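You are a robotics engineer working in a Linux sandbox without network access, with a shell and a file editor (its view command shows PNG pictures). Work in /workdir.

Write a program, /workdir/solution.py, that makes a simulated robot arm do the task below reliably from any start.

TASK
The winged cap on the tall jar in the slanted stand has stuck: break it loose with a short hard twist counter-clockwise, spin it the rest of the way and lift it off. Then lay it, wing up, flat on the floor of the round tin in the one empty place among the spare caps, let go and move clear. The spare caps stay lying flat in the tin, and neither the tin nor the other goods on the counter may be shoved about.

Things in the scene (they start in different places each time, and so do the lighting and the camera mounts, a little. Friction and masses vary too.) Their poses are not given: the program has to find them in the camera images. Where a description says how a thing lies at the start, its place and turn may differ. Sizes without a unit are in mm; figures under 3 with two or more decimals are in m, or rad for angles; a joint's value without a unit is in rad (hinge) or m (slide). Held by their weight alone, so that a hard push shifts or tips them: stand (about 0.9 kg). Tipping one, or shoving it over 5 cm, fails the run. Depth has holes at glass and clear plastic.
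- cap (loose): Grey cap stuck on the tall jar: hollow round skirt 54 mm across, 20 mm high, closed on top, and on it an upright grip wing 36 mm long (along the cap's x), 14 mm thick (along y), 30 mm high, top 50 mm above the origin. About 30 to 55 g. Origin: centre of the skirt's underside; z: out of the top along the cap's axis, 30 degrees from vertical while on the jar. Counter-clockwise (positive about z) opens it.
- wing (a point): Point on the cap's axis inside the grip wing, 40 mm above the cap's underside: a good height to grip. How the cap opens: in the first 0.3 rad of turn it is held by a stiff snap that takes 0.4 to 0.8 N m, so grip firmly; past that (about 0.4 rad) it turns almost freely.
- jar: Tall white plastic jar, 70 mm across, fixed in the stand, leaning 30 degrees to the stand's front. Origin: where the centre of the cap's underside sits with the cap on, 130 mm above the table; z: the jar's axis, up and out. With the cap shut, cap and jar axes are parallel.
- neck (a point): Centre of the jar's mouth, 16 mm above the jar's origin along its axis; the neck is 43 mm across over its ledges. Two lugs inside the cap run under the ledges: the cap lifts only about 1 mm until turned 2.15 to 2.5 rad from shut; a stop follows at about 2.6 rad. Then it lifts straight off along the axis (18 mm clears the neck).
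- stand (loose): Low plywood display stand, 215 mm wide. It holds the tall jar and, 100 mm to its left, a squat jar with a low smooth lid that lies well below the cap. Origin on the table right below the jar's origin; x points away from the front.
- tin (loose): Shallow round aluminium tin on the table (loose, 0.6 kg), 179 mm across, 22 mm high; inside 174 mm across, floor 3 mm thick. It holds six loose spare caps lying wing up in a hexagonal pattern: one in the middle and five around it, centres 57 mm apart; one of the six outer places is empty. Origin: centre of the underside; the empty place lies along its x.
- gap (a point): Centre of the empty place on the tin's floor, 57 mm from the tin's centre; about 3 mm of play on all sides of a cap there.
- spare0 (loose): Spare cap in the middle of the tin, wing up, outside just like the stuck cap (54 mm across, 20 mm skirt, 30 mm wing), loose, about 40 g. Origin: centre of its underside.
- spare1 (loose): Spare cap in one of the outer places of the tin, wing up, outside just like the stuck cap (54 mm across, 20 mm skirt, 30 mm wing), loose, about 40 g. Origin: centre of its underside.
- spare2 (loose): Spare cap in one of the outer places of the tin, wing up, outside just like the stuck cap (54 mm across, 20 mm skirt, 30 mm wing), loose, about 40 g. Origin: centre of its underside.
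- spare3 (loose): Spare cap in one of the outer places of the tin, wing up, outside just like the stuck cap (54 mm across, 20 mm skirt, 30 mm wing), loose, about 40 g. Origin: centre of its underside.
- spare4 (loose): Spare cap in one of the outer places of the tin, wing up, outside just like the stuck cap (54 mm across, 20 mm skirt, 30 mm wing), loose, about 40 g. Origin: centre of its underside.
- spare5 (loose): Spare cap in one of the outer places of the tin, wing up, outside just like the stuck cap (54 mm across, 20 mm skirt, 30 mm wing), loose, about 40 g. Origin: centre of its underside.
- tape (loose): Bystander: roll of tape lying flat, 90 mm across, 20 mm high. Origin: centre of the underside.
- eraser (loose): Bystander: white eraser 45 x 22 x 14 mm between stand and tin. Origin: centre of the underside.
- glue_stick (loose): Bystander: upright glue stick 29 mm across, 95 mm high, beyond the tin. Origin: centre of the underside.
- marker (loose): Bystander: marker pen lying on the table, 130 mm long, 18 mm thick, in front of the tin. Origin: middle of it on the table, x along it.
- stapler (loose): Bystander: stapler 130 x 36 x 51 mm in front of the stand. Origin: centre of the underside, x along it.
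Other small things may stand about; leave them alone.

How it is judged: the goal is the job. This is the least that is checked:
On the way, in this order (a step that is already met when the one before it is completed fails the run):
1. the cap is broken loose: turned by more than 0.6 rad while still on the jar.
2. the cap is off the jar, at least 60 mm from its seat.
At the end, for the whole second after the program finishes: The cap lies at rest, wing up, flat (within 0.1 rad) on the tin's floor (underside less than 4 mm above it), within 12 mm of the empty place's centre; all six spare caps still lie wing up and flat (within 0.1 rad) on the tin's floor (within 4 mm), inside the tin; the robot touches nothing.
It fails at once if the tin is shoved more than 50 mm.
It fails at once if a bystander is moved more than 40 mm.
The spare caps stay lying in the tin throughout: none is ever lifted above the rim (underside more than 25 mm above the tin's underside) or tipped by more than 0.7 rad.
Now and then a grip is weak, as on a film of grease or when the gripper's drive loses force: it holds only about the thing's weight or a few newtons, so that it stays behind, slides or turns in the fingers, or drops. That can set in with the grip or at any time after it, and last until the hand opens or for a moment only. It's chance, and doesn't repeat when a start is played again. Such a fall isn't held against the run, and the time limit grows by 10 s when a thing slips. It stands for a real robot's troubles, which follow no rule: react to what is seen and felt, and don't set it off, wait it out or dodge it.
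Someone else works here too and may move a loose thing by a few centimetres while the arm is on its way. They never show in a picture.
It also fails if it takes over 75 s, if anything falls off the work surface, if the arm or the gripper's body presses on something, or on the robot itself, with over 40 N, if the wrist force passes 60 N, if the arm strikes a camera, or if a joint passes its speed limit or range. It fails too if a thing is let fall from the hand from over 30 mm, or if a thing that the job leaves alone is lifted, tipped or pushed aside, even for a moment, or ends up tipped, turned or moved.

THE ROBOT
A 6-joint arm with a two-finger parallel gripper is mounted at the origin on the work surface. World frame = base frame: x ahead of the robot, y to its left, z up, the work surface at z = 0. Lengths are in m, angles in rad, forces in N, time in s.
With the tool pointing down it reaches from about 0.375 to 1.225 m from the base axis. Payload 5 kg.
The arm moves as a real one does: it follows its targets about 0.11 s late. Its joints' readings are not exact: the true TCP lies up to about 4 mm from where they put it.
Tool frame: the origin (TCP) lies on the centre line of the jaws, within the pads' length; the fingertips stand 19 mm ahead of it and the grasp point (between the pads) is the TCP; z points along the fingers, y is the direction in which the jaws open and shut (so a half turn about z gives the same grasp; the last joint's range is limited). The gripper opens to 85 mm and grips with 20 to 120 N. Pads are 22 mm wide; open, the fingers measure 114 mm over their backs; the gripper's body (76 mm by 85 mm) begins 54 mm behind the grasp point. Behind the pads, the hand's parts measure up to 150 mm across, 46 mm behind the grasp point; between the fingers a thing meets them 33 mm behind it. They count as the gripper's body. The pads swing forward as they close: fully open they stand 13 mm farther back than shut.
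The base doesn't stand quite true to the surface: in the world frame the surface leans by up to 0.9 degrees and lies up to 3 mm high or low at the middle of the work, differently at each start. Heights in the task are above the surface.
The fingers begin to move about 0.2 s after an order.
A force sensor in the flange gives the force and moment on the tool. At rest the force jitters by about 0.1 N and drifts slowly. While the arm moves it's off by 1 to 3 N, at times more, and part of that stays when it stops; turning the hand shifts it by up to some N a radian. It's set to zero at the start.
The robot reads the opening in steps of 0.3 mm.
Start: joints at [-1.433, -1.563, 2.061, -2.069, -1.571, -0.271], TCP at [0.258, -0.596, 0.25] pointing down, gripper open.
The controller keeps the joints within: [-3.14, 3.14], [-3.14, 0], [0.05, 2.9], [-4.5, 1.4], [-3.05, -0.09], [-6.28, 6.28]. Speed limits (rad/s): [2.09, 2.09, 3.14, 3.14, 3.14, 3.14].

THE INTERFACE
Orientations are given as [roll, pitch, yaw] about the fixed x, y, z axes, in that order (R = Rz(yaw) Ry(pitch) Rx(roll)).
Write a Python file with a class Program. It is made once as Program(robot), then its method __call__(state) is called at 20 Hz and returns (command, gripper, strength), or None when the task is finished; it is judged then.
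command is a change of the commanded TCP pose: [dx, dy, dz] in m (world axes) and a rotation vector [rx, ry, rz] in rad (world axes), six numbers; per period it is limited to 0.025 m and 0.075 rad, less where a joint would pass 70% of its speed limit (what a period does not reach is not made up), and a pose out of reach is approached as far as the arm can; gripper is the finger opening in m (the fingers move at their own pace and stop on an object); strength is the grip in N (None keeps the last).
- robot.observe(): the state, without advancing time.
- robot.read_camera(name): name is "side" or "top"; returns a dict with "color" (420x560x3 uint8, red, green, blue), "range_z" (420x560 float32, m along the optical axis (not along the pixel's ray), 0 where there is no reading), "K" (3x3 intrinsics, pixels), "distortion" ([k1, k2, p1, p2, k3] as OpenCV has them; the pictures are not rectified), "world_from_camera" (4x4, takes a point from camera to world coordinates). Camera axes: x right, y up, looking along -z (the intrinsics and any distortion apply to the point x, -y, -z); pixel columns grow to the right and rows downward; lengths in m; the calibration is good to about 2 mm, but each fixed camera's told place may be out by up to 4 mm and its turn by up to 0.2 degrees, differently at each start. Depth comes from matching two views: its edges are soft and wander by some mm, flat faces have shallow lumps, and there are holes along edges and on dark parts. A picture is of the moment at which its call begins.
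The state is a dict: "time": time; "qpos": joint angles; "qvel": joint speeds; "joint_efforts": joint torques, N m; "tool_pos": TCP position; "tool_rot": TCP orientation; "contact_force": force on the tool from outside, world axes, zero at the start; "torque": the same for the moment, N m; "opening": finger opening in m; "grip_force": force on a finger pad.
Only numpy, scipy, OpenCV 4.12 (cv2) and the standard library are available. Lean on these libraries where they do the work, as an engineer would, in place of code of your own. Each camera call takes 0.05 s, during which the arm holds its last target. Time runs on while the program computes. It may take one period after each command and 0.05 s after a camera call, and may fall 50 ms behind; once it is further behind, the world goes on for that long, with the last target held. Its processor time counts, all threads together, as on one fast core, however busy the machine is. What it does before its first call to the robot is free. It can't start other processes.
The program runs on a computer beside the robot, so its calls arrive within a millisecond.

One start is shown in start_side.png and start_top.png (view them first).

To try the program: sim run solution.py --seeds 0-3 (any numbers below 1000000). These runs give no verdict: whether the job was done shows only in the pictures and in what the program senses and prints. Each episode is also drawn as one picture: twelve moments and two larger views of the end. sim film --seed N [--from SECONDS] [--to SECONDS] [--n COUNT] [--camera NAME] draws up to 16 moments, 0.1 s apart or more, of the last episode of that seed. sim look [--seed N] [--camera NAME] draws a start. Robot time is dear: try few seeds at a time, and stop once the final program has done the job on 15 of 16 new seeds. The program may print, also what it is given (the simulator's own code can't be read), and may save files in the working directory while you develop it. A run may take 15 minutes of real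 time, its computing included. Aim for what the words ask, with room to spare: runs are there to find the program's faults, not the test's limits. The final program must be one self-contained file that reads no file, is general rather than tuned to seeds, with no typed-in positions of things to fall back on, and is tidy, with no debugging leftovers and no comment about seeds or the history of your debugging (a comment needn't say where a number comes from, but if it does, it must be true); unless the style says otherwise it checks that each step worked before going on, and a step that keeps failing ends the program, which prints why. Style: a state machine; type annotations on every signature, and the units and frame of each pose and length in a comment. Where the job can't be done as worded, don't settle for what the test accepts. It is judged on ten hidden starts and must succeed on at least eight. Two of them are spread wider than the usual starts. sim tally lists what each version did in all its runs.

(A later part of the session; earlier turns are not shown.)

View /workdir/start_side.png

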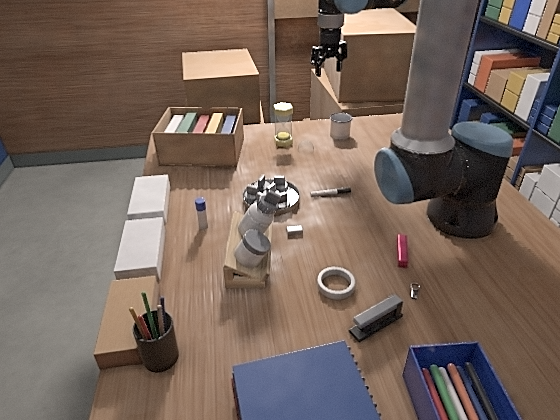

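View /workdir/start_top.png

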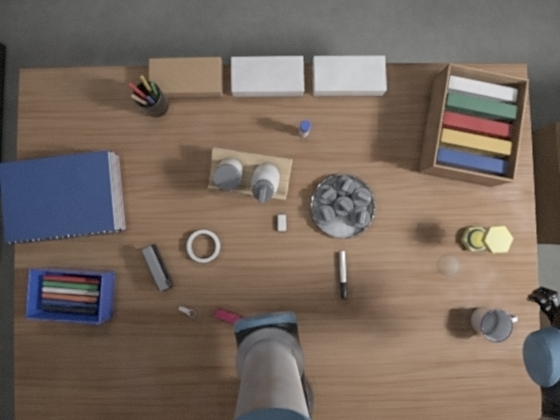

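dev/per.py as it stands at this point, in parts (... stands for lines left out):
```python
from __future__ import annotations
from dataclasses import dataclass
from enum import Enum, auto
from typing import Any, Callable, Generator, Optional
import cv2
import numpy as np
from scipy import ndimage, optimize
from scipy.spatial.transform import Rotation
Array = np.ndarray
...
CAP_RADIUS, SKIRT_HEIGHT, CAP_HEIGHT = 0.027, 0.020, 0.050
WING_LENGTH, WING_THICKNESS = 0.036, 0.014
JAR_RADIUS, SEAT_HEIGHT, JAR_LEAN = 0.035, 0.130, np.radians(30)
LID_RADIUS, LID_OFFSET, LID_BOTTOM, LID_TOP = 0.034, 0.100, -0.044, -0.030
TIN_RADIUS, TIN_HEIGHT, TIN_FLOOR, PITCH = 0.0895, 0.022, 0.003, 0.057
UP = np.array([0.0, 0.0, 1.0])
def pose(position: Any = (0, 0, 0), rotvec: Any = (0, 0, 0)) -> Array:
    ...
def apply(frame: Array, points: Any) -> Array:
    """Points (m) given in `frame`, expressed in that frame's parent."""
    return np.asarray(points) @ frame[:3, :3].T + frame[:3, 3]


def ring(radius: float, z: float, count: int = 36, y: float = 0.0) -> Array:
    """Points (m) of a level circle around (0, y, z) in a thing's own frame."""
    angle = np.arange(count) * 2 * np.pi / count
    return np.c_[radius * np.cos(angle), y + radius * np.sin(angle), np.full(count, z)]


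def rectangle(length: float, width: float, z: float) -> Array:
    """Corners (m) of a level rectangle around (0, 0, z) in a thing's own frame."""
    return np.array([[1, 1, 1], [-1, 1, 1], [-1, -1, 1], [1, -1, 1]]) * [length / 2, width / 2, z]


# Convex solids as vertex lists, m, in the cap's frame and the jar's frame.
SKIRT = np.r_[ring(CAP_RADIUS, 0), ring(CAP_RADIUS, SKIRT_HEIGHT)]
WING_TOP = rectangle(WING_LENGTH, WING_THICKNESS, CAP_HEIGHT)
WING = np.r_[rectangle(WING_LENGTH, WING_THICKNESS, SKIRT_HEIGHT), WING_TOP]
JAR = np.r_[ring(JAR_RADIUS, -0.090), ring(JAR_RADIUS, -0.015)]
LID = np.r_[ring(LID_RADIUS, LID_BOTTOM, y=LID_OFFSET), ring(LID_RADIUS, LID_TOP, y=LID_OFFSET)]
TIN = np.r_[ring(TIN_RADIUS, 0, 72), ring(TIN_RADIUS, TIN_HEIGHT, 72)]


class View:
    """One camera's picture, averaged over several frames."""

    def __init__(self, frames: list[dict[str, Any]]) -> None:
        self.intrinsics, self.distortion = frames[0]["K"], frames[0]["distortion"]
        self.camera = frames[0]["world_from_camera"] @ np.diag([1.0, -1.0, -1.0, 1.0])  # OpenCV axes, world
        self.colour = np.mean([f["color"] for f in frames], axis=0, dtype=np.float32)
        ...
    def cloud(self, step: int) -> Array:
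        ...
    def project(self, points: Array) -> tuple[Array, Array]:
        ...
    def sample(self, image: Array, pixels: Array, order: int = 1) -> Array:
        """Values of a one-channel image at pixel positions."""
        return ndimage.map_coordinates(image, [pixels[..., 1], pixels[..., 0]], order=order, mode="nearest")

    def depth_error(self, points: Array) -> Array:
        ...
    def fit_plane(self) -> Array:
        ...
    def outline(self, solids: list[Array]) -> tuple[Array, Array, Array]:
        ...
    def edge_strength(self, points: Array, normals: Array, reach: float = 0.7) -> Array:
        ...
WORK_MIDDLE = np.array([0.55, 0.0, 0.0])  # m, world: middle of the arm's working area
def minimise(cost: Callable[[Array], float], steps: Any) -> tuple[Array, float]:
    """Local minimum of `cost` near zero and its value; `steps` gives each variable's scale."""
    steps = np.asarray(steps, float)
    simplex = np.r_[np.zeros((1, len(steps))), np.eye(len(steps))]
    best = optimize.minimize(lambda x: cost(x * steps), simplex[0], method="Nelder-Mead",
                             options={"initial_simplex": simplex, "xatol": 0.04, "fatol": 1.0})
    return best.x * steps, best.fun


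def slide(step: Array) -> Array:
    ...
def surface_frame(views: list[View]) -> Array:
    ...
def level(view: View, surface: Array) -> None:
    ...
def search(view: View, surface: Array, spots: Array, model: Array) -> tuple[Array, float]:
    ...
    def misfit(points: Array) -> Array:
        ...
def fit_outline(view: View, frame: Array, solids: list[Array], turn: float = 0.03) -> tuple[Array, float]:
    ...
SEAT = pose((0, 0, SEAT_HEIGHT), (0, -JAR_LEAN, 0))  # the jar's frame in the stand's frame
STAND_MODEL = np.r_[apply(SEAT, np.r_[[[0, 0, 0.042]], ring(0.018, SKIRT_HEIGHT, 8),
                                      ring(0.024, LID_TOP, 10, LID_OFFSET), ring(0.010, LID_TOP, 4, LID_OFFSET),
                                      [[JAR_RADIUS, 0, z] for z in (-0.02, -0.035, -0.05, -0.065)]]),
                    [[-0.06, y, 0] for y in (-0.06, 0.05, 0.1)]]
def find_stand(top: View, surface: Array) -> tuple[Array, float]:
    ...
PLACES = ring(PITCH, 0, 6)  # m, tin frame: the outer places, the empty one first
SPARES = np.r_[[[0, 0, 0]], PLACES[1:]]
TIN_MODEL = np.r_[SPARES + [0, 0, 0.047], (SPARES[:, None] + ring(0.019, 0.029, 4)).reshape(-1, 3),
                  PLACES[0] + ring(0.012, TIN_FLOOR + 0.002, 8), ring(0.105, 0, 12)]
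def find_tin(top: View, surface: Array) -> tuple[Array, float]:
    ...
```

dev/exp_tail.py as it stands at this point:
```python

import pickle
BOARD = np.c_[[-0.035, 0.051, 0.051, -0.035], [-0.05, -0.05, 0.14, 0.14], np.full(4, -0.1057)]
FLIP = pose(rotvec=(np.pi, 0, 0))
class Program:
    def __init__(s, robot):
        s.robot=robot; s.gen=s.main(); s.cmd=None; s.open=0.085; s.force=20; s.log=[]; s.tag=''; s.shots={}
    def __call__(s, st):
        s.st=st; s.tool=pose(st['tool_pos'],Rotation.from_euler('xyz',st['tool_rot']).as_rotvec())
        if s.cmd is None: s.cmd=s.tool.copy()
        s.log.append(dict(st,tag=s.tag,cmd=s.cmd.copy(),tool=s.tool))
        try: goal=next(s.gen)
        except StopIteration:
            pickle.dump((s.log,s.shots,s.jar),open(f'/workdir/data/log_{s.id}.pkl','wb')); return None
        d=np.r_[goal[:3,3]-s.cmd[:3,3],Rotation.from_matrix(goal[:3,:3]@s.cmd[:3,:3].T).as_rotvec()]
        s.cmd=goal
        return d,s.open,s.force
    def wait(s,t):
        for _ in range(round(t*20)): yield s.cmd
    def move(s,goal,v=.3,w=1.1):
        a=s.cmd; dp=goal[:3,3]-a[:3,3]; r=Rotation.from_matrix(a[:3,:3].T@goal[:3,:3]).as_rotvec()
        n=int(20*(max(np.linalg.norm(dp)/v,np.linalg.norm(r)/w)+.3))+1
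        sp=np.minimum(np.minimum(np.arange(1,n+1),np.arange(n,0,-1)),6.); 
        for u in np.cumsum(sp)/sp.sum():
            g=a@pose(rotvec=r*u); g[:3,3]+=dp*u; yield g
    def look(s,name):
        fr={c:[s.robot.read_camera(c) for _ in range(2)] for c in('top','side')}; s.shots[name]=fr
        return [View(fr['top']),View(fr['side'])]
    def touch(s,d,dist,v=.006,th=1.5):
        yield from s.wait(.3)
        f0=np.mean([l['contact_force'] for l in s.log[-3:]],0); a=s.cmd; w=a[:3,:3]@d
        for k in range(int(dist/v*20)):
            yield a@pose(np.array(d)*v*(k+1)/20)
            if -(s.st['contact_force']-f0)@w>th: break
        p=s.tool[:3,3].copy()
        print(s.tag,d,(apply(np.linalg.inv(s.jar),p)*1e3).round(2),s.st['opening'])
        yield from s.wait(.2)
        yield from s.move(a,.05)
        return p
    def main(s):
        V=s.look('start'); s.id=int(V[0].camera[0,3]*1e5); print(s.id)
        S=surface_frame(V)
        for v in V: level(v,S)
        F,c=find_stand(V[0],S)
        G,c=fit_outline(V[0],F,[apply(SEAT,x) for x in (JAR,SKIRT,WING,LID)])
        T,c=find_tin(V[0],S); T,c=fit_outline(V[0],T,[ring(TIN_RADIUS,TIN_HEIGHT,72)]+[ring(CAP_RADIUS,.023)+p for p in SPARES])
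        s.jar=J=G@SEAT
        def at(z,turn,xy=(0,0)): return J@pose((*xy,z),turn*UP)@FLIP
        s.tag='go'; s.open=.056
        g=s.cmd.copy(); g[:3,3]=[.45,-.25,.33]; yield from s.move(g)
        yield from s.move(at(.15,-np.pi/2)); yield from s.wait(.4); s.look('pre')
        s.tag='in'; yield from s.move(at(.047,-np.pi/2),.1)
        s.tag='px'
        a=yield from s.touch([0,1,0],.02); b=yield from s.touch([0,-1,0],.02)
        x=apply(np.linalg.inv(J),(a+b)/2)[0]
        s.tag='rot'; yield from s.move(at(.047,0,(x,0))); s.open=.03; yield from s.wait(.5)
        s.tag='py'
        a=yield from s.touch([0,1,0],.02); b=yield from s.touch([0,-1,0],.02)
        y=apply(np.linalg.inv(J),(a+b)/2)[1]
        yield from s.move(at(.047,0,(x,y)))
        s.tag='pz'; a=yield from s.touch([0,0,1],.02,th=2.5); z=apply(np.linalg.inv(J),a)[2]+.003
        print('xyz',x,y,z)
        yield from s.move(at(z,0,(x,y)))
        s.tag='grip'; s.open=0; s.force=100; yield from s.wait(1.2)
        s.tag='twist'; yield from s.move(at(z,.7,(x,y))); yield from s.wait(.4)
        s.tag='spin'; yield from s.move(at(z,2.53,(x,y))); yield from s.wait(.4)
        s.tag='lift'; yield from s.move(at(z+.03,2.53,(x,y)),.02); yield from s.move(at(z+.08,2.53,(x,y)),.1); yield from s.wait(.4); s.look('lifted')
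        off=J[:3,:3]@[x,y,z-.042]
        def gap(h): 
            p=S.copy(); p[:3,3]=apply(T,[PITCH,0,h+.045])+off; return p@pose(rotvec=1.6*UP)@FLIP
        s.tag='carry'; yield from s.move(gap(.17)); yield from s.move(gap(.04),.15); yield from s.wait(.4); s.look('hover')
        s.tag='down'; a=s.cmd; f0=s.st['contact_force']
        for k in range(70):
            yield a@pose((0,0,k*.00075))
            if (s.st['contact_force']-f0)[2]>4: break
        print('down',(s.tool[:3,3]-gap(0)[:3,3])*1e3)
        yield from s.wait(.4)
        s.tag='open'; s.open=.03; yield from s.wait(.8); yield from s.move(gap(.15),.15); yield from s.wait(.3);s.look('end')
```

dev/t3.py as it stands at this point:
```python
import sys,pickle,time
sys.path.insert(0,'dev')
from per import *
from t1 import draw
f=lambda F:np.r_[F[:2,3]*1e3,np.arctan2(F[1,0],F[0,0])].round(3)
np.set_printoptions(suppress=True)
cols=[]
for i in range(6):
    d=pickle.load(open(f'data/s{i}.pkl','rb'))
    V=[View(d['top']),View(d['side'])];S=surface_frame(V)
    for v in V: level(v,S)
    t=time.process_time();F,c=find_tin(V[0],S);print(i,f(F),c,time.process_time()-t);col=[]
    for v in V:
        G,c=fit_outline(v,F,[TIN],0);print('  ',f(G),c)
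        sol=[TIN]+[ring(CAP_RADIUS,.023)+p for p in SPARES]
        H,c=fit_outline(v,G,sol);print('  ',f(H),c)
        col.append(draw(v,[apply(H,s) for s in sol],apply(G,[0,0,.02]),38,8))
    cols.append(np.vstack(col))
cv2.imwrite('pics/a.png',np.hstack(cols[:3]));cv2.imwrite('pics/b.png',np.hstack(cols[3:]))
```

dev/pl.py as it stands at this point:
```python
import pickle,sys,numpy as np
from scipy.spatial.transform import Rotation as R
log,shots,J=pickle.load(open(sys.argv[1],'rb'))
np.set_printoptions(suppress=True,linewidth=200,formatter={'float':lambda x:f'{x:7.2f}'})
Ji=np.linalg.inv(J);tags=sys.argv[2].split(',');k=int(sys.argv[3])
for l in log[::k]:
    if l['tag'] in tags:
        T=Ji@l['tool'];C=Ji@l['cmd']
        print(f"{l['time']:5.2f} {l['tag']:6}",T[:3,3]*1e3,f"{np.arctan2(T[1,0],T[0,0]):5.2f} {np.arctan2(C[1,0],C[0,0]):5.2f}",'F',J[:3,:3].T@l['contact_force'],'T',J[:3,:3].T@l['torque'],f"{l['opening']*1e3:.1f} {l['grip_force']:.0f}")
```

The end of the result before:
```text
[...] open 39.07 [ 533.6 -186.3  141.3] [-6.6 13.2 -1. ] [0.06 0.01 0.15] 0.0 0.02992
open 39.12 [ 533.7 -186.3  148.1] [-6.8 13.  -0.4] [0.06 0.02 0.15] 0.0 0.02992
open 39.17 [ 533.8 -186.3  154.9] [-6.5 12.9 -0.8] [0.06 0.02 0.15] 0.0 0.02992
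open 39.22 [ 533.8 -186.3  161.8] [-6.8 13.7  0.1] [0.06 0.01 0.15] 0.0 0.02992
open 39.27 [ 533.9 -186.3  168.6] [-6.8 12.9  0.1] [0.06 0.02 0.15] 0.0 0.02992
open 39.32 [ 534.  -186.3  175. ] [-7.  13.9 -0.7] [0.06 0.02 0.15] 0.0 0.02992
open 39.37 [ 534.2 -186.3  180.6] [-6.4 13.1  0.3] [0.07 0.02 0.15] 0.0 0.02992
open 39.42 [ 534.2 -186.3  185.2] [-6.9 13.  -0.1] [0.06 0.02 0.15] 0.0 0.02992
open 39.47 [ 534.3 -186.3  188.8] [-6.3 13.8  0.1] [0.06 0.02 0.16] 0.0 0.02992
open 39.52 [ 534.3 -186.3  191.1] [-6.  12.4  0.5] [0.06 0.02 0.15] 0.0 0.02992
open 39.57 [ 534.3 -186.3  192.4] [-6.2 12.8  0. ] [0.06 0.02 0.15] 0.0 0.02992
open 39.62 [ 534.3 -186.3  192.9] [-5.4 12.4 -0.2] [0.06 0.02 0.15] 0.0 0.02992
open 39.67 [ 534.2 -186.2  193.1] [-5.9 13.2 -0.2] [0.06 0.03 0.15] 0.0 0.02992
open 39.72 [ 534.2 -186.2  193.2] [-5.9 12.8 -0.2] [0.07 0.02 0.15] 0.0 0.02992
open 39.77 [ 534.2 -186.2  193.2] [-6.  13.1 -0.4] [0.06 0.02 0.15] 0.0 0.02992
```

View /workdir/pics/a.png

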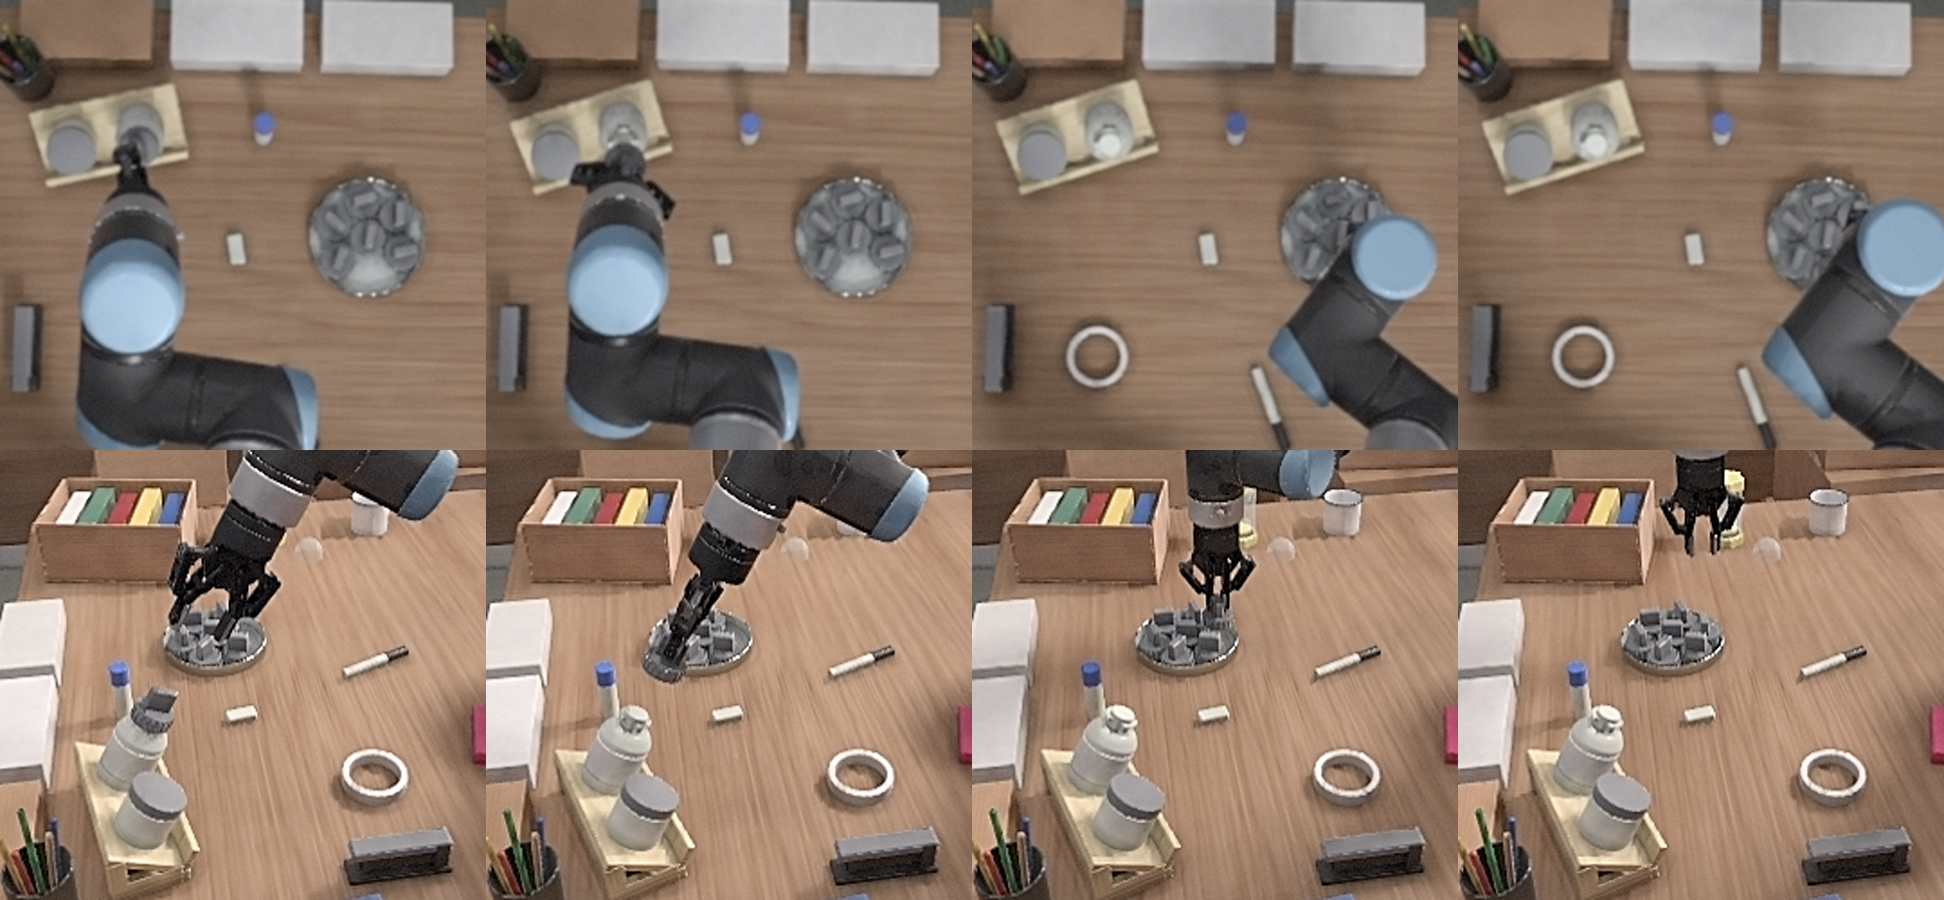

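```bash
cd /workdir; cat > solution.py <<'E'
"""Twist the stuck cap off the tall jar and lay it in the empty place of the tin.

Things are found in the depth pictures, and their poses refined on the edges of the colour pictures. The fingers
then feel for the wing, which centres the hand on the jar's axis and tells how far the top camera and the arm
disagree; the same correction is used at the tin.

Lengths are in m, angles in rad. A pose is a 4x4 matrix taking points from a thing's own frame to the frame named.
"""
from __future__ import annotations

from collections import Counter, deque
from enum import Enum, auto
from typing import Any, Callable, Generator, Optional

import cv2
import numpy as np
from scipy import ndimage, optimize
from scipy.spatial.transform import Rotation

Array = np.ndarray
Motion = Generator[Array, None, Any]  # yields one commanded TCP pose (world) per period

# Sizes of things, m.
CAP_RADIUS, SKIRT_HEIGHT, CAP_HEIGHT = 0.027, 0.020, 0.050
WING_LENGTH, WING_THICKNESS = 0.036, 0.014
JAR_RADIUS, SEAT_HEIGHT = 0.035, 0.130
LID_RADIUS, LID_OFFSET, LID_BOTTOM, LID_TOP = 0.034, 0.100, -0.044, -0.030  # squat jar's lid, in the jar's frame
TIN_RADIUS, TIN_HEIGHT, TIN_FLOOR, PITCH = 0.0895, 0.022, 0.003, 0.057
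JAR_LEAN, STOP_TURN = np.radians(30), 2.6  # rad

PERIOD = 0.05  # s
WORK_MIDDLE = np.array([0.55, 0.0, 0.0])  # m, world: middle of the arm's working area
GRIP_HEIGHT = 0.040  # m, cap frame: where the TCP holds the wing
FEEL_HEIGHT = 0.048  # m, cap frame: TCP while the fingers feel for the wing
TIP_TOUCH_HEIGHT = 0.038  # m, cap frame: TCP when the fingertips, at NARROW, rest on the skirt
WIDE, NARROW = 0.056, 0.030  # m: openings that clear the wing's length and its thickness
GRIP_FORCE, PRESS_FORCE = 100.0, 24.0  # N
MAX_TRIES = 4
X, Y, Z = np.eye(3)


# ---------------------------------------------------------------- geometry

def pose(position: Any = (0, 0, 0), rotvec: Any = (0, 0, 0)) -> Array:
    """Pose from a position (m) and a rotation vector (rad), both in the parent frame."""
    result = np.eye(4)
    result[:3, :3] = cv2.Rodrigues(np.asarray(rotvec, float))[0]
    result[:3, 3] = position
    return result


def apply(frame: Array, points: Any) -> Array:
    """Points (m) given in `frame`, expressed in that frame's parent."""
    return np.asarray(points) @ frame[:3, :3].T + frame[:3, 3]


def slide(step: Array) -> Array:
    """Pose change from (x, y in m, yaw in rad), in the thing's own frame."""
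    return pose((step[0], step[1], 0), step[2] * Z)


def distance(a: Array, b: Array) -> float:
    """Distance (m) between the origins of two poses in the same frame."""
    return float(np.linalg.norm(a[:3, 3] - b[:3, 3]))


def ring(radius: float, z: float, count: int = 36, y: float = 0.0) -> Array:
    """Points (m) of a level circle around (0, y, z) in a thing's own frame."""
    angle = np.arange(count) * 2 * np.pi / count
    return np.c_[radius * np.cos(angle), y + radius * np.sin(angle), np.full(count, z)]


def rectangle(length: float, width: float, z: float) -> Array:
    """Corners (m) of a level rectangle around (0, 0, z) in a thing's own frame."""
    return np.array([[1, 1, 1], [-1, 1, 1], [-1, -1, 1], [1, -1, 1]]) * [length / 2, width / 2, z]


def hand_over(frame: Array, height: float, turn: float = 0.0) -> Array:
    """TCP pose (world) pointing down the z axis of `frame` (world), `height` (m) up it, turned about it (rad)."""
    return frame @ pose(height * Z, turn * Z) @ pose(rotvec=np.pi * X)


def lean_and_heading(tool: Array) -> Array:
    """A TCP orientation (world) as its lean from pointing down (rotation vector) and its heading, rad.

    The heading lies in one fixed turn, so that interpolating it never winds up the last joint.
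    """
    upright = Rotation.from_matrix(tool[:3, :3] * [1, -1, -1])
    _, _, z, w = upright.as_quat()
    heading = (2 * np.arctan2(z, w) + 2.4) % (2 * np.pi) - 2.4
    return np.r_[(upright * Rotation.from_rotvec(-heading * Z)).as_rotvec(), heading]


def minimise(cost: Callable[[Array], float], steps: Any) -> tuple[Array, float]:
    """Local minimum of `cost` near zero, and its value; `steps` gives each variable's scale."""
    steps = np.asarray(steps, float)
    simplex = np.r_[np.zeros((1, len(steps))), np.eye(len(steps))]
    best = optimize.minimize(lambda x: cost(x * steps), simplex[0], method="Nelder-Mead",
                             options={"initial_simplex": simplex, "xatol": 0.04, "fatol": 1.0})
    return best.x * steps, best.fun


# ---------------------------------------------------------------- models

SEAT = pose(SEAT_HEIGHT * Z, -JAR_LEAN * Y)  # the jar's pose in the stand's frame
PLACES = ring(PITCH, 0, 6)  # m, tin frame: the outer places, the empty one first
SPARES = np.r_[[np.zeros(3)], PLACES[1:]]  # m, tin frame
GAP = pose(PLACES[0] + TIN_FLOOR * Z)  # the empty place's pose in the tin's frame

# Convex solids as vertex lists (m), listed back to front: cap frame, stand frame, tin frame.
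SKIRT = np.r_[ring(CAP_RADIUS, 0), ring(CAP_RADIUS, SKIRT_HEIGHT)]
WING = np.r_[rectangle(WING_LENGTH, WING_THICKNESS, SKIRT_HEIGHT), rectangle(WING_LENGTH, WING_THICKNESS, CAP_HEIGHT)]
STAND_SOLIDS = [apply(SEAT, solid) for solid in (
    np.r_[ring(JAR_RADIUS, -0.090), ring(JAR_RADIUS, -0.015)], SKIRT,
    np.r_[ring(LID_RADIUS, LID_BOTTOM, y=LID_OFFSET), ring(LID_RADIUS, LID_TOP, y=LID_OFFSET)])]
TIN_SOLIDS = [ring(TIN_RADIUS, TIN_HEIGHT, 72), *(spare + ring(CAP_RADIUS, TIN_FLOOR + SKIRT_HEIGHT) for spare in SPARES)]

# Points (m) on the surfaces that the depth pictures show: stand frame, tin frame.
LID_FACE = np.r_[ring(0.010, LID_TOP, 4, LID_OFFSET), ring(0.024, LID_TOP, 10, LID_OFFSET)]
JAR_LINE = np.outer([-0.02, -0.035, -0.05, -0.065], Z)
STAND_FROM_ABOVE = apply(SEAT, np.r_[LID_FACE, ring(0.018, SKIRT_HEIGHT, 8), [0.042 * Z], JAR_LINE + JAR_RADIUS * X])
STAND_FROM_SIDE = apply(SEAT, np.r_[LID_FACE, ring(0.018, SKIRT_HEIGHT, 8)[:5], ring(CAP_RADIUS, 0.01, 12)[1:5],
                                    *(JAR_LINE[:3] + point for point in ring(JAR_RADIUS, 0, 12)[1:5])])
TIN_FROM_ABOVE = np.r_[SPARES + 0.047 * Z, (SPARES[:, None] + ring(0.019, 0.029, 4)).reshape(-1, 3),
                       PLACES[0] + ring(0.012, 0.005, 8), ring(0.105, 0, 12)]


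# ---------------------------------------------------------------- seeing

class View:
    """One camera's picture, averaged over several frames."""

    def __init__(self, frames: list[dict[str, Any]]) -> None:
        self.intrinsics, self.distortion = frames[0]["K"], frames[0]["distortion"]
        self.camera = frames[0]["world_from_camera"] @ np.diag([1.0, -1.0, -1.0, 1.0])  # world pose, OpenCV axes
        ranges = np.array([frame["range_z"] for frame in frames])
        hits = (ranges > 0).sum(axis=0)
        self.depth = np.where(hits > 0, ranges.sum(axis=0) / np.maximum(hits, 1), np.nan)  # m, along the optical axis
        log = np.log(np.mean([frame["color"] for frame in frames], axis=0, dtype=np.float32) + 20)
        self.brightness, self.warmth = log.mean(axis=2), 2 * (log[..., 0] - log[..., 2])

    def cloud(self, frame: Array, step: int) -> Array:
        """Points (m, in `frame`, a world pose) of every `step`-th pixel that shows the working area."""
        rows, columns = np.nonzero(np.isfinite(self.depth[::step, ::step]))
        pixels = np.c_[columns, rows] * float(step)
        rays = cv2.undistortPoints(pixels[:, None], self.intrinsics, self.distortion)[:, 0]
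        depth = self.depth[rows * step, columns * step]
        points = apply(self.camera, np.c_[rays * depth[:, None], depth])
        return apply(np.linalg.inv(frame), points[np.linalg.norm(points - WORK_MIDDLE, axis=1) < 0.55])

    def project(self, points: Array) -> tuple[Array, Array]:
        """Pixels and depths (m) of world points (m); the lenses' distortion is radial."""
        local = (points - self.camera[:3, 3]) @ self.camera[:3, :3]
        flat = local[..., :2] / local[..., 2:]
        r2 = (flat**2).sum(axis=-1, keepdims=True)
        k1, k2, _, _, k3 = self.distortion
        flat = flat * (1 + r2 * (k1 + r2 * (k2 + r2 * k3)))
        return flat * np.diag(self.intrinsics)[:2] + self.intrinsics[:2, 2], local[..., 2]

    @staticmethod
    def sample(image: Array, pixels: Array, order: int = 1) -> Array:
        """Values of a one-channel image at pixel positions."""
        return ndimage.map_coordinates(image, [pixels[..., 1], pixels[..., 0]], order=order, mode="nearest")

    def depth_error(self, points: Array) -> Array:
        """How far (m) the surface seen lies behind each world point (m); NaN in holes."""
        pixels, depth = self.project(points)
        return self.sample(self.depth, pixels, order=0) - depth

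    def misfit(self, points: Array) -> Array:
        """Mean depth error (m) over the last axis of world points (m), with outliers and holes capped."""
        return np.fmin(np.abs(self.depth_error(points)), 0.025).mean(axis=-1)

    def plane(self) -> Array:
        """The work surface in the world frame: slopes along x and y, and height (m) at WORK_MIDDLE."""
        points = self.cloud(pose(WORK_MIDDLE), 5)
        points = points[np.abs(points[:, 2]) < 0.025]
        design = np.c_[points[:, :2], np.ones(len(points))]
        return optimize.least_squares(lambda p: design @ p - points[:, 2], np.zeros(3), lambda p: design,
                                      loss="cauchy", f_scale=0.002).x

    def outline(self, solids: list[Array]) -> tuple[Array, Array]:
        """Visible outline of convex solids (m, world, back to front): world points (m) and normals in the picture."""
        found, hulls = [], []
        for solid in reversed(solids):
            pixels = self.project(solid)[0].astype(np.float32)
            order = cv2.convexHull(pixels, returnPoints=False)[:, 0]
            loop = np.r_[order, order[0]]
            sides = np.diff(pixels[loop], axis=0)
            arc = np.r_[0, np.cumsum(np.linalg.norm(sides, axis=1))]
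            stations = np.arange(0.5, arc[-1], 1.2)
            points = np.transpose([np.interp(stations, arc, axis) for axis in solid[loop].T])
            normals = sides[np.searchsorted(arc, stations) - 1, ::-1] * [1, -1]
            visible = [all(cv2.pointPolygonTest(hull, pixel, True) < -1 for hull in hulls)
                       for pixel in self.project(points)[0].tolist()]
            found.append(np.c_[points, normals / np.linalg.norm(normals, axis=1, keepdims=True)][visible])
            hulls.append(pixels[order])
        table = np.concatenate(found)
        return table[:, :3], table[:, 3:]

    def contrast(self, points: Array, normals: Array, reach: float = 0.7) -> Array:
        """Mean contrast (0 to 1) across an outline of world points (m), `reach` pixels to either side."""
        pixels = self.project(points)[0]
        both = np.stack([pixels + reach * normals, pixels - reach * normals])
        step = np.hypot(*(np.subtract(*self.sample(image, both)) for image in (self.brightness, self.warmth)))
        return (step / (step + 0.4)).mean(axis=-1)

    def fit(self, frame: Array, solids: list[Array], change: Callable[[Array], Array] = slide,
            steps: Any = (0.002, 0.002, 0.03)) -> tuple[Array, float]:
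        """Shift `frame` (world pose) until its `solids` (m, own frame) lie on the picture's edges; also the contrast."""
        for reach in (1.6, 0.7):
            points, normals = self.outline([apply(frame, solid) for solid in solids])
            local = apply(np.linalg.inv(frame), points)
            step, cost = minimise(lambda x: -self.contrast(apply(frame @ change(x), local), normals, reach),
                                  np.multiply(steps, reach))
            frame = frame @ change(step)
        return frame, -cost

    def search(self, surface: Array, model: Array) -> tuple[Array, float]:
        """World pose of the thing on `surface` (world pose) whose `model` (m) fits the depths best, and the misfit (m).

        The model's first point is tried at every spot of its height, at every yaw.
        """
        spots = self.cloud(surface, 2)
        spots = spots[np.abs(spots[:, 2] - model[0, 2]) < 0.010]
        if not len(spots):
            return surface, np.inf
        trials = []
        for yaw in np.arange(30) * np.pi / 15:
            turned = apply(pose(rotvec=yaw * Z), model)
            origins = (spots - turned[0]) * [1, 1, 0]
            costs = self.misfit(apply(surface, origins[:, None] + turned))
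            trials.append((costs.min(), yaw, origins[costs.argmin()]))
        _, yaw, origin = min(trials, key=lambda trial: trial[0])
        rough = surface @ pose(origin, yaw * Z)
        step, cost = minimise(lambda x: self.misfit(apply(rough @ slide(x), model)), (0.005, 0.005, 0.08))
        return rough @ slide(step), cost


class Scene:
    """What the cameras tell of the counter. All poses are in the world frame as the top camera sees it."""

    def __init__(self, robot: Any) -> None:
        self.robot = robot
        self.depth_scale = {"top": 1.0, "side": 1.0}
        self.top, self.side = self.look("top"), self.look("side")  # the counter as it was at the start
        planes = np.array([self.top.plane(), self.side.plane()])
        slope = planes[:, :2].mean(axis=0)
        height = planes[:, 2] @ [0.12, 0.3]  # m: drawn towards zero, as the depths are less sure than the base's height
        self.surface = pose(WORK_MIDDLE + height * Z, (slope[1], -slope[0], 0))
        for name, view, plane in zip(("top", "side"), (self.top, self.side), planes):
            self.depth_scale[name] = 1 + (plane[2] - height) / view.camera[2, 3]
            view.depth *= self.depth_scale[name]
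        self.stand, self.tin = np.eye(4), np.eye(4)
        self.side_bias = np.eye(4)  # takes a world pose as the top camera sees it to that which the side camera sees

    def look(self, camera: str, frames: int = 2) -> View:
        """A fresh picture, its depths freed of their bias."""
        view = View([self.robot.read_camera(camera) for _ in range(frames)])
        view.depth *= self.depth_scale[camera]
        return view

    def find_stand(self, top: View, side: View) -> bool:
        """Locate the stand, with the cap on its jar, in two pictures that the arm leaves clear."""
        rough, misfit = top.search(self.surface, STAND_FROM_ABOVE)
        if misfit > 0.008:
            return False
        above = top.fit(rough, STAND_SOLIDS)[0]
        beside = side.fit(above, STAND_SOLIDS)[0]
        self.side_bias = pose(beside[:3, 3] - above[:3, 3])
        self.stand = above @ pose(rotvec=Rotation.from_matrix(above[:3, :3].T @ beside[:3, :3]).as_rotvec() / 2)
        return True

    def follow_stand(self, side: View) -> bool:
        """Update the stand's pose from the side camera; True if it has moved."""
        expected = self.side_bias @ self.stand
        guesses = (expected, side.search(self.surface, STAND_FROM_SIDE)[0])
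        seen = max((side.fit(guess, STAND_SOLIDS) for guess in guesses), key=lambda fit: fit[1])[0]
        moved = distance(seen @ pose(0.1 * Y), expected @ pose(0.1 * Y)) + distance(seen, expected) > 0.005
        if moved:
            self.stand = np.linalg.inv(self.side_bias) @ seen
        return moved

    def wing_turn(self, side: View) -> float:
        """How far (rad) the cap on the jar is turned from shut."""
        turns = np.arange(-0.1, STOP_TURN + 0.2, 0.05)
        jar = self.side_bias @ self.stand @ SEAT
        return float(max(turns, key=lambda t: side.contrast(*side.outline([apply(jar @ pose(rotvec=t * Z), WING)]))))

    def find_tin(self, top: View) -> bool:
        """Locate the tin and its empty place."""
        rough, misfit = top.search(self.surface, TIN_FROM_ABOVE)
        if misfit > 0.009:
            return False
        self.tin = top.fit(rough, TIN_SOLIDS)[0]
        return True

    def tin_in_place(self, side: View) -> bool:
        """Whether the side camera still shows the tin where it was found."""
        expected = self.side_bias @ self.tin
        points, normals = side.outline([apply(expected, solid) for solid in TIN_SOLIDS])
        shifts = np.mgrid[-16:17, -16:17, 0:1].reshape(3, -1).T * 0.003  # m, world
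        best = shifts[side.contrast(points + shifts[:, None], normals, 1.0).argmax()]
        return bool(np.linalg.norm(best) < 0.007)

    def free_turn(self, frame: Array, turns: Array) -> float:
        """The first of the hand's `turns` (rad) over `frame` (world pose) that keeps its knuckles off tall things."""
        points = self.top.cloud(frame, 2)
        tall = np.r_[points[(points[:, 2] > 0.07) & (points[:, 2] < 0.25)], [np.ones(3)]]

        def room(turn: float) -> float:
            local = np.abs(apply(pose(rotvec=-turn * Z), tall)[:, :2])
            return min(np.linalg.norm(np.maximum(local - [0.038, 0.075], 0), axis=1).min(), 0.03)

        return float(max(turns, key=room))


# ---------------------------------------------------------------- moving

class Arm:
    """The robot's latest readings, and the motions that the states are made of."""

    def __init__(self, state: dict[str, Any]) -> None:
        self.wrenches: deque[Array] = deque(maxlen=4)  # latest forces (N) and moments (N m), world axes
        self.sense(state)
        self.target = self.tool.copy()  # commanded TCP pose, world
        self.opening, self.strength = WIDE, GRIP_FORCE  # orders for the gripper: m, N

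    def sense(self, state: dict[str, Any]) -> None:
        """Take in a new state."""
        self.state = state
        self.tool = pose(state["tool_pos"], Rotation.from_euler("xyz", state["tool_rot"]).as_rotvec())  # TCP, world
        self.wrenches.append(np.r_[state["contact_force"], state["torque"]])

    def command(self, target: Array) -> tuple[Array, float, float]:
        """The order that takes the commanded TCP pose to `target` (world)."""
        turn = Rotation.from_matrix(target[:3, :3] @ self.target[:3, :3].T).as_rotvec()
        change = np.r_[target[:3, 3] - self.target[:3, 3], turn]
        self.target = target
        return change, self.opening, self.strength

    def tare(self) -> Array:
        """The wrench (N, N m; world axes) of the last few periods, to measure changes from."""
        return np.mean(self.wrenches, axis=0)

    def load(self, tare: Array) -> tuple[float, float, float]:
        """Since `tare`: push against the fingertips (N), bending moment (N m), moment against opening the cap (N m)."""
        force, moment = (self.wrenches[-1] - tare).reshape(2, 3) @ self.tool[:3, :3]
        return -force[2], float(np.hypot(moment[0], moment[1])), moment[2]

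    def holds_wing(self) -> bool:
        """Whether the fingers are as far apart as the wing is thick."""
        return abs(self.state["opening"] - WING_THICKNESS) < 0.004

    def grips_firmly(self) -> bool:
        """Whether the wing is held with most of the force ordered."""
        return self.holds_wing() and self.state["grip_force"] > 0.5 * self.strength

    def wait(self, seconds: float) -> Motion:
        """Hold the target."""
        for _ in range(round(seconds / PERIOD)):
            yield self.target

    def set_fingers(self, opening: float) -> Motion:
        """Order an opening (m) and wait until the fingers have stopped."""
        self.opening = opening
        yield from self.wait(0.35)
        for _ in range(20):
            before = self.state["opening"]
            yield self.target
            if abs(self.state["opening"] - before) < 0.0005:
                break

    def move(self, goal: Array, speed: float = 0.3, until: Callable[[], bool] = lambda: False) -> Motion:
        """Go straight to `goal` (TCP pose, world) at up to `speed` (m/s); True if stopped short by `until`."""
        start, end = (np.r_[tool[:3, 3], lean_and_heading(tool)] for tool in (self.target, goal))
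        way = end - start
        ramp = 2 + int(15 * speed)
        seconds = max(np.linalg.norm(way[:3]) / speed, np.hypot(np.linalg.norm(way[3:6]), way[6]) / 1.25)
        count = int(np.ceil(seconds / PERIOD)) + ramp
        pace = np.minimum(np.minimum(np.arange(1, count + 1), np.arange(count, 0, -1)), ramp)
        for share in np.cumsum(pace) / pace.sum():
            now = start + share * way
            yield hand_over(pose(now[:3], now[3:6]), 0, now[6])
            if until():
                return True
        return False

    def settle(self) -> Motion:
        """Come to rest in free air, and make up for any part of the commands that the controller cut short."""
        goal = self.target
        yield from self.wait(0.35)
        if distance(self.tool, goal) > 0.002 or np.abs(self.tool - goal).max() > 0.015:
            yield from self.wait(0.3)
            self.target = self.tool.copy()
            yield from self.move(goal, 0.1)
            yield from self.wait(0.3)

    def creep(self, way: Array, speed: float, until: Callable[[], bool]) -> Motion:
        """Go along `way` (m, tool frame) at `speed` (m/s); on `until`, stop dead and return that TCP pose (world)."""
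        start, count = self.target, max(1, int(np.ceil(np.linalg.norm(way) / speed / PERIOD)))
        for step in range(1, count + 1):
            yield start @ pose(way * step / count)
            if until():
                touch = self.tool
                reached = apply(np.linalg.inv(start), touch[:3, 3]) @ way / (way @ way)
                yield start @ pose(way * reached)
                return touch
        return None


# ---------------------------------------------------------------- the job

class State(Enum):
    SURVEY = auto()
    APPROACH = auto()
    FEEL = auto()
    GRIP = auto()
    BREAK_LOOSE = auto()
    SPIN = auto()
    LIFT = auto()
    LET_GO = auto()
    FIND_TIN = auto()
    CARRY = auto()
    LOWER = auto()
    RELEASE = auto()
    CHECK = auto()
    DONE = auto()
    FAILED = auto()


class Program:
    """The state machine: each state is a motion that checks its outcome and returns the next state."""

    def __init__(self, robot: Any) -> None:
        self.arm = Arm(robot.observe())
        self.scene = Scene(robot)
        self.home = self.arm.target  # TCP pose (world) that leaves both cameras a clear view
        self.state = State.SURVEY
        self.failures: Counter[State] = Counter()
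        self.arm_bias = np.eye(4)  # takes a world pose as the top camera sees it to that which the arm feels
        self.turn = 0.0  # rad: the cap's turn on the jar, from shut
        self.twisted = False
        self.free_air = np.zeros(6)  # N and N m, world axes: the wrench just before gripping
        self.lookout = self.home  # TCP pose (world) from which the top camera sees the tin
        self.tin_confirmed = False
        self.steps = self.run()

    def __call__(self, state: dict[str, Any]) -> Optional[tuple[Array, float, float]]:
        self.arm.sense(state)
        target = next(self.steps, None)
        return None if target is None else self.arm.command(target)

    def run(self) -> Motion:
        """Run the states until the job is done or has failed."""
        while self.state not in (State.DONE, State.FAILED):
            self.state = yield from getattr(self, self.state.name.lower())()

    def retry(self, reason: str, then: State) -> State:
        """Count a failure of the present state, and go on with `then` unless it keeps failing."""
        self.failures[self.state] += 1
        giving_up = self.failures[self.state] >= MAX_TRIES
        print(f"{self.arm.state['time']:.1f} s, {self.state.name}: {reason}; {'giving up' if giving_up else 'retrying'}")
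        return State.FAILED if giving_up else then

    def jar(self) -> Array:
        """The jar's pose (world) as the arm is to meet it."""
        return self.arm_bias @ self.scene.stand @ SEAT

    def survey(self) -> Motion:
        """Find the stand and the tin."""
        scene = self.scene
        if self.failures[State.SURVEY]:
            yield from self.arm.wait(0.5)
            scene.top, scene.side = scene.look("top"), scene.look("side")
        if not scene.find_stand(scene.top, scene.side):
            return self.retry("the jar with its cap is not to be seen", State.SURVEY)
        if not scene.find_tin(scene.top):
            return self.retry("the tin is not to be seen", State.SURVEY)
        return State.APPROACH

    def approach(self) -> Motion:
        """Go to the jar, make sure where it stands, and put the open fingers over the two ends of the wing."""
        arm, scene = self.arm, self.scene
        arm.opening = WIDE
        across = self.turn - np.pi / 2
        if distance(arm.target, self.jar()) > 0.2:
            yield from arm.move(hand_over(self.jar(), 0.15, across))
        yield from arm.move(hand_over(self.jar(), 0.11, across), 0.15)
        yield from arm.settle()
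        side = scene.look("side")
        scene.follow_stand(side)
        if self.twisted:
            self.turn = scene.wing_turn(side)
            across = self.turn - np.pi / 2
        yield from arm.move(hand_over(self.jar(), 0.11, across), 0.15)
        yield from arm.move(hand_over(self.jar(), 0.08, across), 0.1)
        yield from arm.wait(0.15)
        if scene.follow_stand(scene.look("side")):
            return self.retry("the stand has moved", State.APPROACH)
        tare = arm.tare()
        if (yield from arm.creep((0.08 - FEEL_HEIGHT) * Z, 0.025, lambda: arm.load(tare)[1] > 0.3 or arm.load(tare)[0] > 4)) is not None:
            return self.retry("the fingers bumped into something", State.LET_GO)
        return State.FEEL

    def centre_on_wing(self, size: float) -> Motion:
        """Touch the wing with each finger and stop midway; False unless it is about `size` (m) across."""
        arm = self.arm
        start, play = arm.target, arm.opening - size  # m: how far the hand can go between the two touches
        yield from arm.wait(0.25)
        tare = arm.tare()
        touches = []  # m, along the tool's y from the start
        for direction, reach in ((Y, play), (-Y, 0.009)):
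            touch = yield from arm.creep(reach * direction, 0.010, lambda: arm.load(tare)[1] > 0.08)
            if touch is None:
                return False
            touches.append(apply(np.linalg.inv(start), touch[:3, 3])[1])
            onward = touches[0] - play + 0.004 if len(touches) == 1 else np.mean(touches)
            yield from arm.move(start @ pose(onward * Y), 0.04)
            yield from arm.wait(0.15)
        return abs(touches[0] - touches[1] - play) < 0.005

    def feel(self) -> Motion:
        """Find the cap by touch: the wing's ends, its faces, then the top of the skirt."""
        arm = self.arm
        if not (yield from self.centre_on_wing(WING_LENGTH)):
            return self.retry("the wing's ends were not felt", State.LET_GO)
        yield from arm.move(arm.target @ pose(rotvec=-np.pi / 2 * Z))
        yield from arm.set_fingers(NARROW)
        if not (yield from self.centre_on_wing(WING_THICKNESS)):
            return self.retry("the wing's faces were not felt", State.LET_GO)
        tare = arm.tare()
        if (yield from arm.creep(0.022 * Z, 0.008, lambda: arm.load(tare)[0] > 2.5)) is None:
            return self.retry("the skirt was not felt", State.LET_GO)
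        self.arm_bias = pose(apply(arm.target, TIP_TOUCH_HEIGHT * Z) - (self.scene.stand @ SEAT)[:3, 3])
        return State.GRIP

    def grip(self) -> Motion:
        """Close the fingers on the wing."""
        arm = self.arm
        yield from arm.move(hand_over(self.jar(), GRIP_HEIGHT, self.turn), 0.03)
        yield from arm.wait(0.3)
        self.free_air = arm.tare()
        yield from arm.set_fingers(0.0)
        if not arm.grips_firmly():
            yield from arm.set_fingers(NARROW)
            return self.retry("the grip is not firm", State.GRIP)
        self.twisted = True
        return State.BREAK_LOOSE if self.turn < 0.6 else State.SPIN

    def screw(self, rate: float, press: float) -> Motion:
        """One period of opening the cap at `rate` (rad/s) while pressing it on the jar with `press` (N)."""
        feed = np.clip(1.2e-5 * (press - self.arm.load(self.free_air)[0]), -0.0004, 0.0003)  # m, along the tool's z
        self.turn += rate * PERIOD
        yield self.arm.target @ pose(feed * Z, -rate * PERIOD * Z)

    def break_loose(self) -> Motion:
        """Press the stand on the table, so that it cannot turn along, and twist the cap through its snap."""
        arm = self.arm
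        for _ in range(30):
            yield from self.screw(0.0, PRESS_FORCE)
            if arm.load(self.free_air)[0] > 0.85 * PRESS_FORCE:
                break
        while self.turn < 0.8 and arm.grips_firmly():
            yield from self.screw(1.3, PRESS_FORCE)
        for _ in range(6):
            yield from self.screw(0.0, 0.0)
        if not arm.grips_firmly():
            return self.retry("the grip gave way", State.LET_GO)
        if arm.load(self.free_air)[2] > 0.35:
            return self.retry("the cap is still stuck", State.LET_GO)
        return State.SPIN

    def spin(self) -> Motion:
        """Turn the loose cap until its stop is felt."""
        arm = self.arm
        while self.turn < STOP_TURN - 0.25 and arm.grips_firmly():
            yield from self.screw(1.2, 3.0)
        tare = arm.tare()
        while self.turn < STOP_TURN + 0.5 and arm.grips_firmly() and arm.load(tare)[2] < 0.15:
            yield from self.screw(0.3, 3.0)
        if not arm.grips_firmly():
            return self.retry("the grip gave way", State.LET_GO)
        if arm.load(tare)[2] < 0.15:
            return self.retry("the cap's stop was not felt", State.LET_GO)
        yield from self.screw(-1.4, 3.0)
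        yield from arm.wait(0.2)
        return State.LIFT

    def lift(self) -> Motion:
        """Draw the cap off along the jar's axis, unless the jar comes along."""
        arm = self.arm
        seated = arm.target
        if (yield from arm.creep(-0.022 * Z, 0.02, lambda: arm.load(self.free_air)[0] < -6.5)) is not None:
            yield from arm.move(seated, 0.02)
            return self.retry("the cap does not come off", State.LET_GO)
        yield from arm.move(seated @ pose(-0.09 * Z), 0.12)
        yield from arm.wait(0.15)
        self.lookout = arm.target
        if not arm.holds_wing():
            return self.retry("the cap stayed behind", State.LET_GO)
        return State.FIND_TIN

    def let_go(self) -> Motion:
        """Open the fingers and back away from the jar, to start afresh."""
        yield from self.arm.set_fingers(WIDE)
        height = apply(np.linalg.inv(self.jar()), self.arm.target[:3, 3])[2]  # m, jar frame
        yield from self.arm.move(self.arm.target @ pose((height - 0.11) * Z), 0.12)
        self.turn = float(np.clip(self.turn, 0, STOP_TURN))
        return State.APPROACH

    def find_tin(self) -> Motion:
        """Look where the tin stands now."""
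        arm, scene = self.arm, self.scene
        if distance(arm.target, self.lookout) > 0.001:
            yield from arm.move(self.lookout)
            yield from arm.wait(0.2)
        before = scene.tin
        if not scene.find_tin(scene.look("top", 3)):
            return self.retry("the tin is not to be seen", State.FIND_TIN)
        self.tin_confirmed = self.failures[State.CARRY] > 0 and distance(before @ GAP, scene.tin @ GAP) < 0.003
        return State.CARRY

    def carry(self) -> Motion:
        """Bring the cap over the empty place."""
        arm, scene = self.arm, self.scene
        gap = scene.surface.copy()
        gap[:3, 3] = (self.arm_bias @ scene.tin @ GAP)[:3, 3]
        turn = scene.free_turn(gap, np.pi + np.array([0, -0.3, 0.3, -0.6, 0.6, -0.9, -1.2, -1.5, -1.8, -2.1]))
        yield from arm.move(hand_over(gap, GRIP_HEIGHT + 0.15, turn))
        yield from arm.move(hand_over(gap, GRIP_HEIGHT + 0.075, turn), 0.15)
        yield from arm.settle()
        if not arm.holds_wing():
            return self.retry("the cap has dropped", State.FAILED)
        if not scene.tin_in_place(scene.look("side")) and not self.tin_confirmed:
            yield from arm.move(hand_over(gap, GRIP_HEIGHT + 0.15, turn), 0.15)
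            return self.retry("the tin has moved", State.FIND_TIN)
        return State.LOWER

    def lower(self) -> Motion:
        """Lower the cap until it stands on the tin's floor."""
        arm = self.arm
        start = arm.target
        tare = arm.tare()
        height = 0.075
        for end, speed in ((0.027, 0.03), (0.015, 0.008), (0.007, 0.02), (-0.010, 0.006)):
            touch = yield from arm.creep((height - end) * Z, speed, lambda: arm.load(tare)[0] > 3.0)
            height = end
            if touch is not None:
                break
        print("touch", 0.075 - distance(arm.target, start))
        return State.RELEASE

    def release(self) -> Motion:
        """Let go and move clear."""
        arm = self.arm
        yield from arm.set_fingers(NARROW)
        yield from arm.move(arm.target @ pose(-0.05 * Z), 0.08)
        yield from arm.move(arm.target @ pose(-0.15 * Z))
        return State.CHECK

    def check(self) -> Motion:
        """Look at the result."""
        arm = self.arm
        yield from arm.move(hand_over(pose(self.home[:3, 3]), 0, lean_and_heading(arm.target)[3] - 1.0))
        yield from arm.wait(0.2)
        self.scene.look("top"), self.scene.look("side")
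        return State.DONE
E
cat > dev/tail.py <<'E'


import pickle as _pk
_P=Program; _look=Scene.look; _shots=[]
class _R:
    def __init__(s,r): s.r=r; s.fr=[]
    def observe(s): return s.r.observe()
    def read_camera(s,c):
        f=s.r.read_camera(c); s.fr.append(f); return f
def _lk(s,c,frames=2):
    v=_look(s,c,frames); _shots.append((s.robot.observe()['time'],c,s.robot.fr[-frames:])); return v
Scene.look=_lk
class Program(_P):
    def __init__(s,r):
        super().__init__(_R(r)); s.log=[]; s.last=None; s.id=int(s.scene.top.camera[0,3]*1e5); print('id',s.id); s.J=np.eye(4); s.hist=[]
    def dump(s): _pk.dump((s.log,_shots,s.J,s.hist),open(f'/workdir/data/log_{s.id}.pkl','wb'))
    def __call__(s,st):
        out=super().__call__(st)
        s.log.append(dict(st,tag=s.state.name,cmd=s.arm.target,tool=s.arm.tool,load=s.arm.load(s.free_air),turn=s.turn))
        if s.state!=s.last:
            if s.state==State.GRIP: s.J=s.jar(); print('   bias',(s.arm_bias[:3,3]*1e3).round(1))
            s.hist.append((st['time'],s.state.name,s.scene.stand,s.scene.tin,s.arm_bias,s.scene.side_bias,s.arm.target))
            s.last=s.state
            if s.state in(State.SPIN,State.LOWER) : s.dump()
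        if out is None:
            s.dump(); print(' '.join(f'{h[1]}@{h[0]:.1f}' for h in s.hist))
        return out
E
cat > dev/run.sh <<'E'
cd /workdir; cat solution.py dev/tail.py $2 > dev/dbg.py; sim run dev/dbg.py --seeds $1
E
sed -i 's/log,shots,J=/log,shots,J,hist=/' dev/pl.py
cat > dev/t4.py <<'E'
import sys,pickle,time
sys.path.insert(0,'.')
from solution import *
np.set_printoptions(suppress=True)
f=lambda F:np.r_[F[:2,3]*1e3,np.arctan2(F[1,0],F[0,0])].round(3)
class R:
    def __init__(s,d): s.d=d;s.k=0
    def read_camera(s,c): s.k+=1;return s.d[c][s.k%len(s.d[c])]
if __name__=='__main__':
  for i in range(6):
    sc=Scene(R(pickle.load(open(f'data/s{i}.pkl','rb'))));t=time.process_time()
    print(sc.find_stand(sc.top,sc.side),sc.find_tin(sc.top),f(sc.stand),f(sc.tin),f(sc.side_bias),time.process_time()-t);t=time.process_time()
    g,c=sc.side.search(sc.surface,STAND_FROM_SIDE)
    print('   ',f(g),c,time.process_time()-t,sc.follow_stand(sc.side),sc.wing_turn(sc.side),sc.tin_in_place(sc.side),time.process_time()-t)
    sc.stand=sc.stand@slide([.02,-.02,.1]);sc.tin=sc.tin@slide([.01,.01,0]);print('   ',sc.follow_stand(sc.side),f(sc.stand),sc.tin_in_place(sc.side))
E
python3 dev/t4.py
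```

```text
True True [537.327 142.345  -0.251] [ 595.096 -219.911   -0.424] [ 0.509 -0.74   0.   ] 0.417543062
    [537.35  140.542  -0.248] 0.0033259343212742884 0.04948255800000001 False 0.1 True 0.20239818500000006
    True [537.661 142.74   -0.238] False
True True [698.442 155.355   0.218] [ 586.4   -179.147   -2.996] [ 3.106 -3.852  0.   ] 0.38976345999999995
    [702.743 151.193   0.207] 0.004470253962287294 0.04646689600000009 False 0.25 True 0.18987634600000014
    True [698.412 155.357   0.227] False
True True [617.26   33.873  -0.208] [ 525.713 -150.262   -2.13 ] [1.532 1.994 0.   ] 0.43335944400000015
    [618.348  35.754  -0.222] 0.00477757879877572 0.04907609800000001 False 0.45000000000000007 True 0.20820185000000002
    True [617.287  33.903  -0.199] False
True True [584.677 217.076   0.036] [ 602.938 -222.91     3.127] [3.435 4.259 0.   ] 0.40413831099999964
    [590.002 221.651   0.018] 0.0037345022085794577 0.04689325600000016 False 0.25 True 0.19234079800000004
    True [584.684 217.062   0.044] False
True True [624.902 226.121  -0.214] [ 559.436 -103.121    2.618] [ 1.525 -1.593  0.   ] 0.4004969479999998
    [626.261 221.664  -0.216] 0.002354222642661776 0.054226402000000284 False 0.15 True 0.21226178400000073
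    True [624.944 225.989  -0.208] False
True True [588.753 220.734  -0.124] [ 550.339 -107.324   -2.368] [ 1.648 -0.748  0.   ] 0.38900679900000057
    [592.195 219.732  -0.126] 0.002418740113339154 0.05291949099999993 False 0.20000000000000004 True 0.20370601700000002
    True [588.775 220.823  -0.121] False
```

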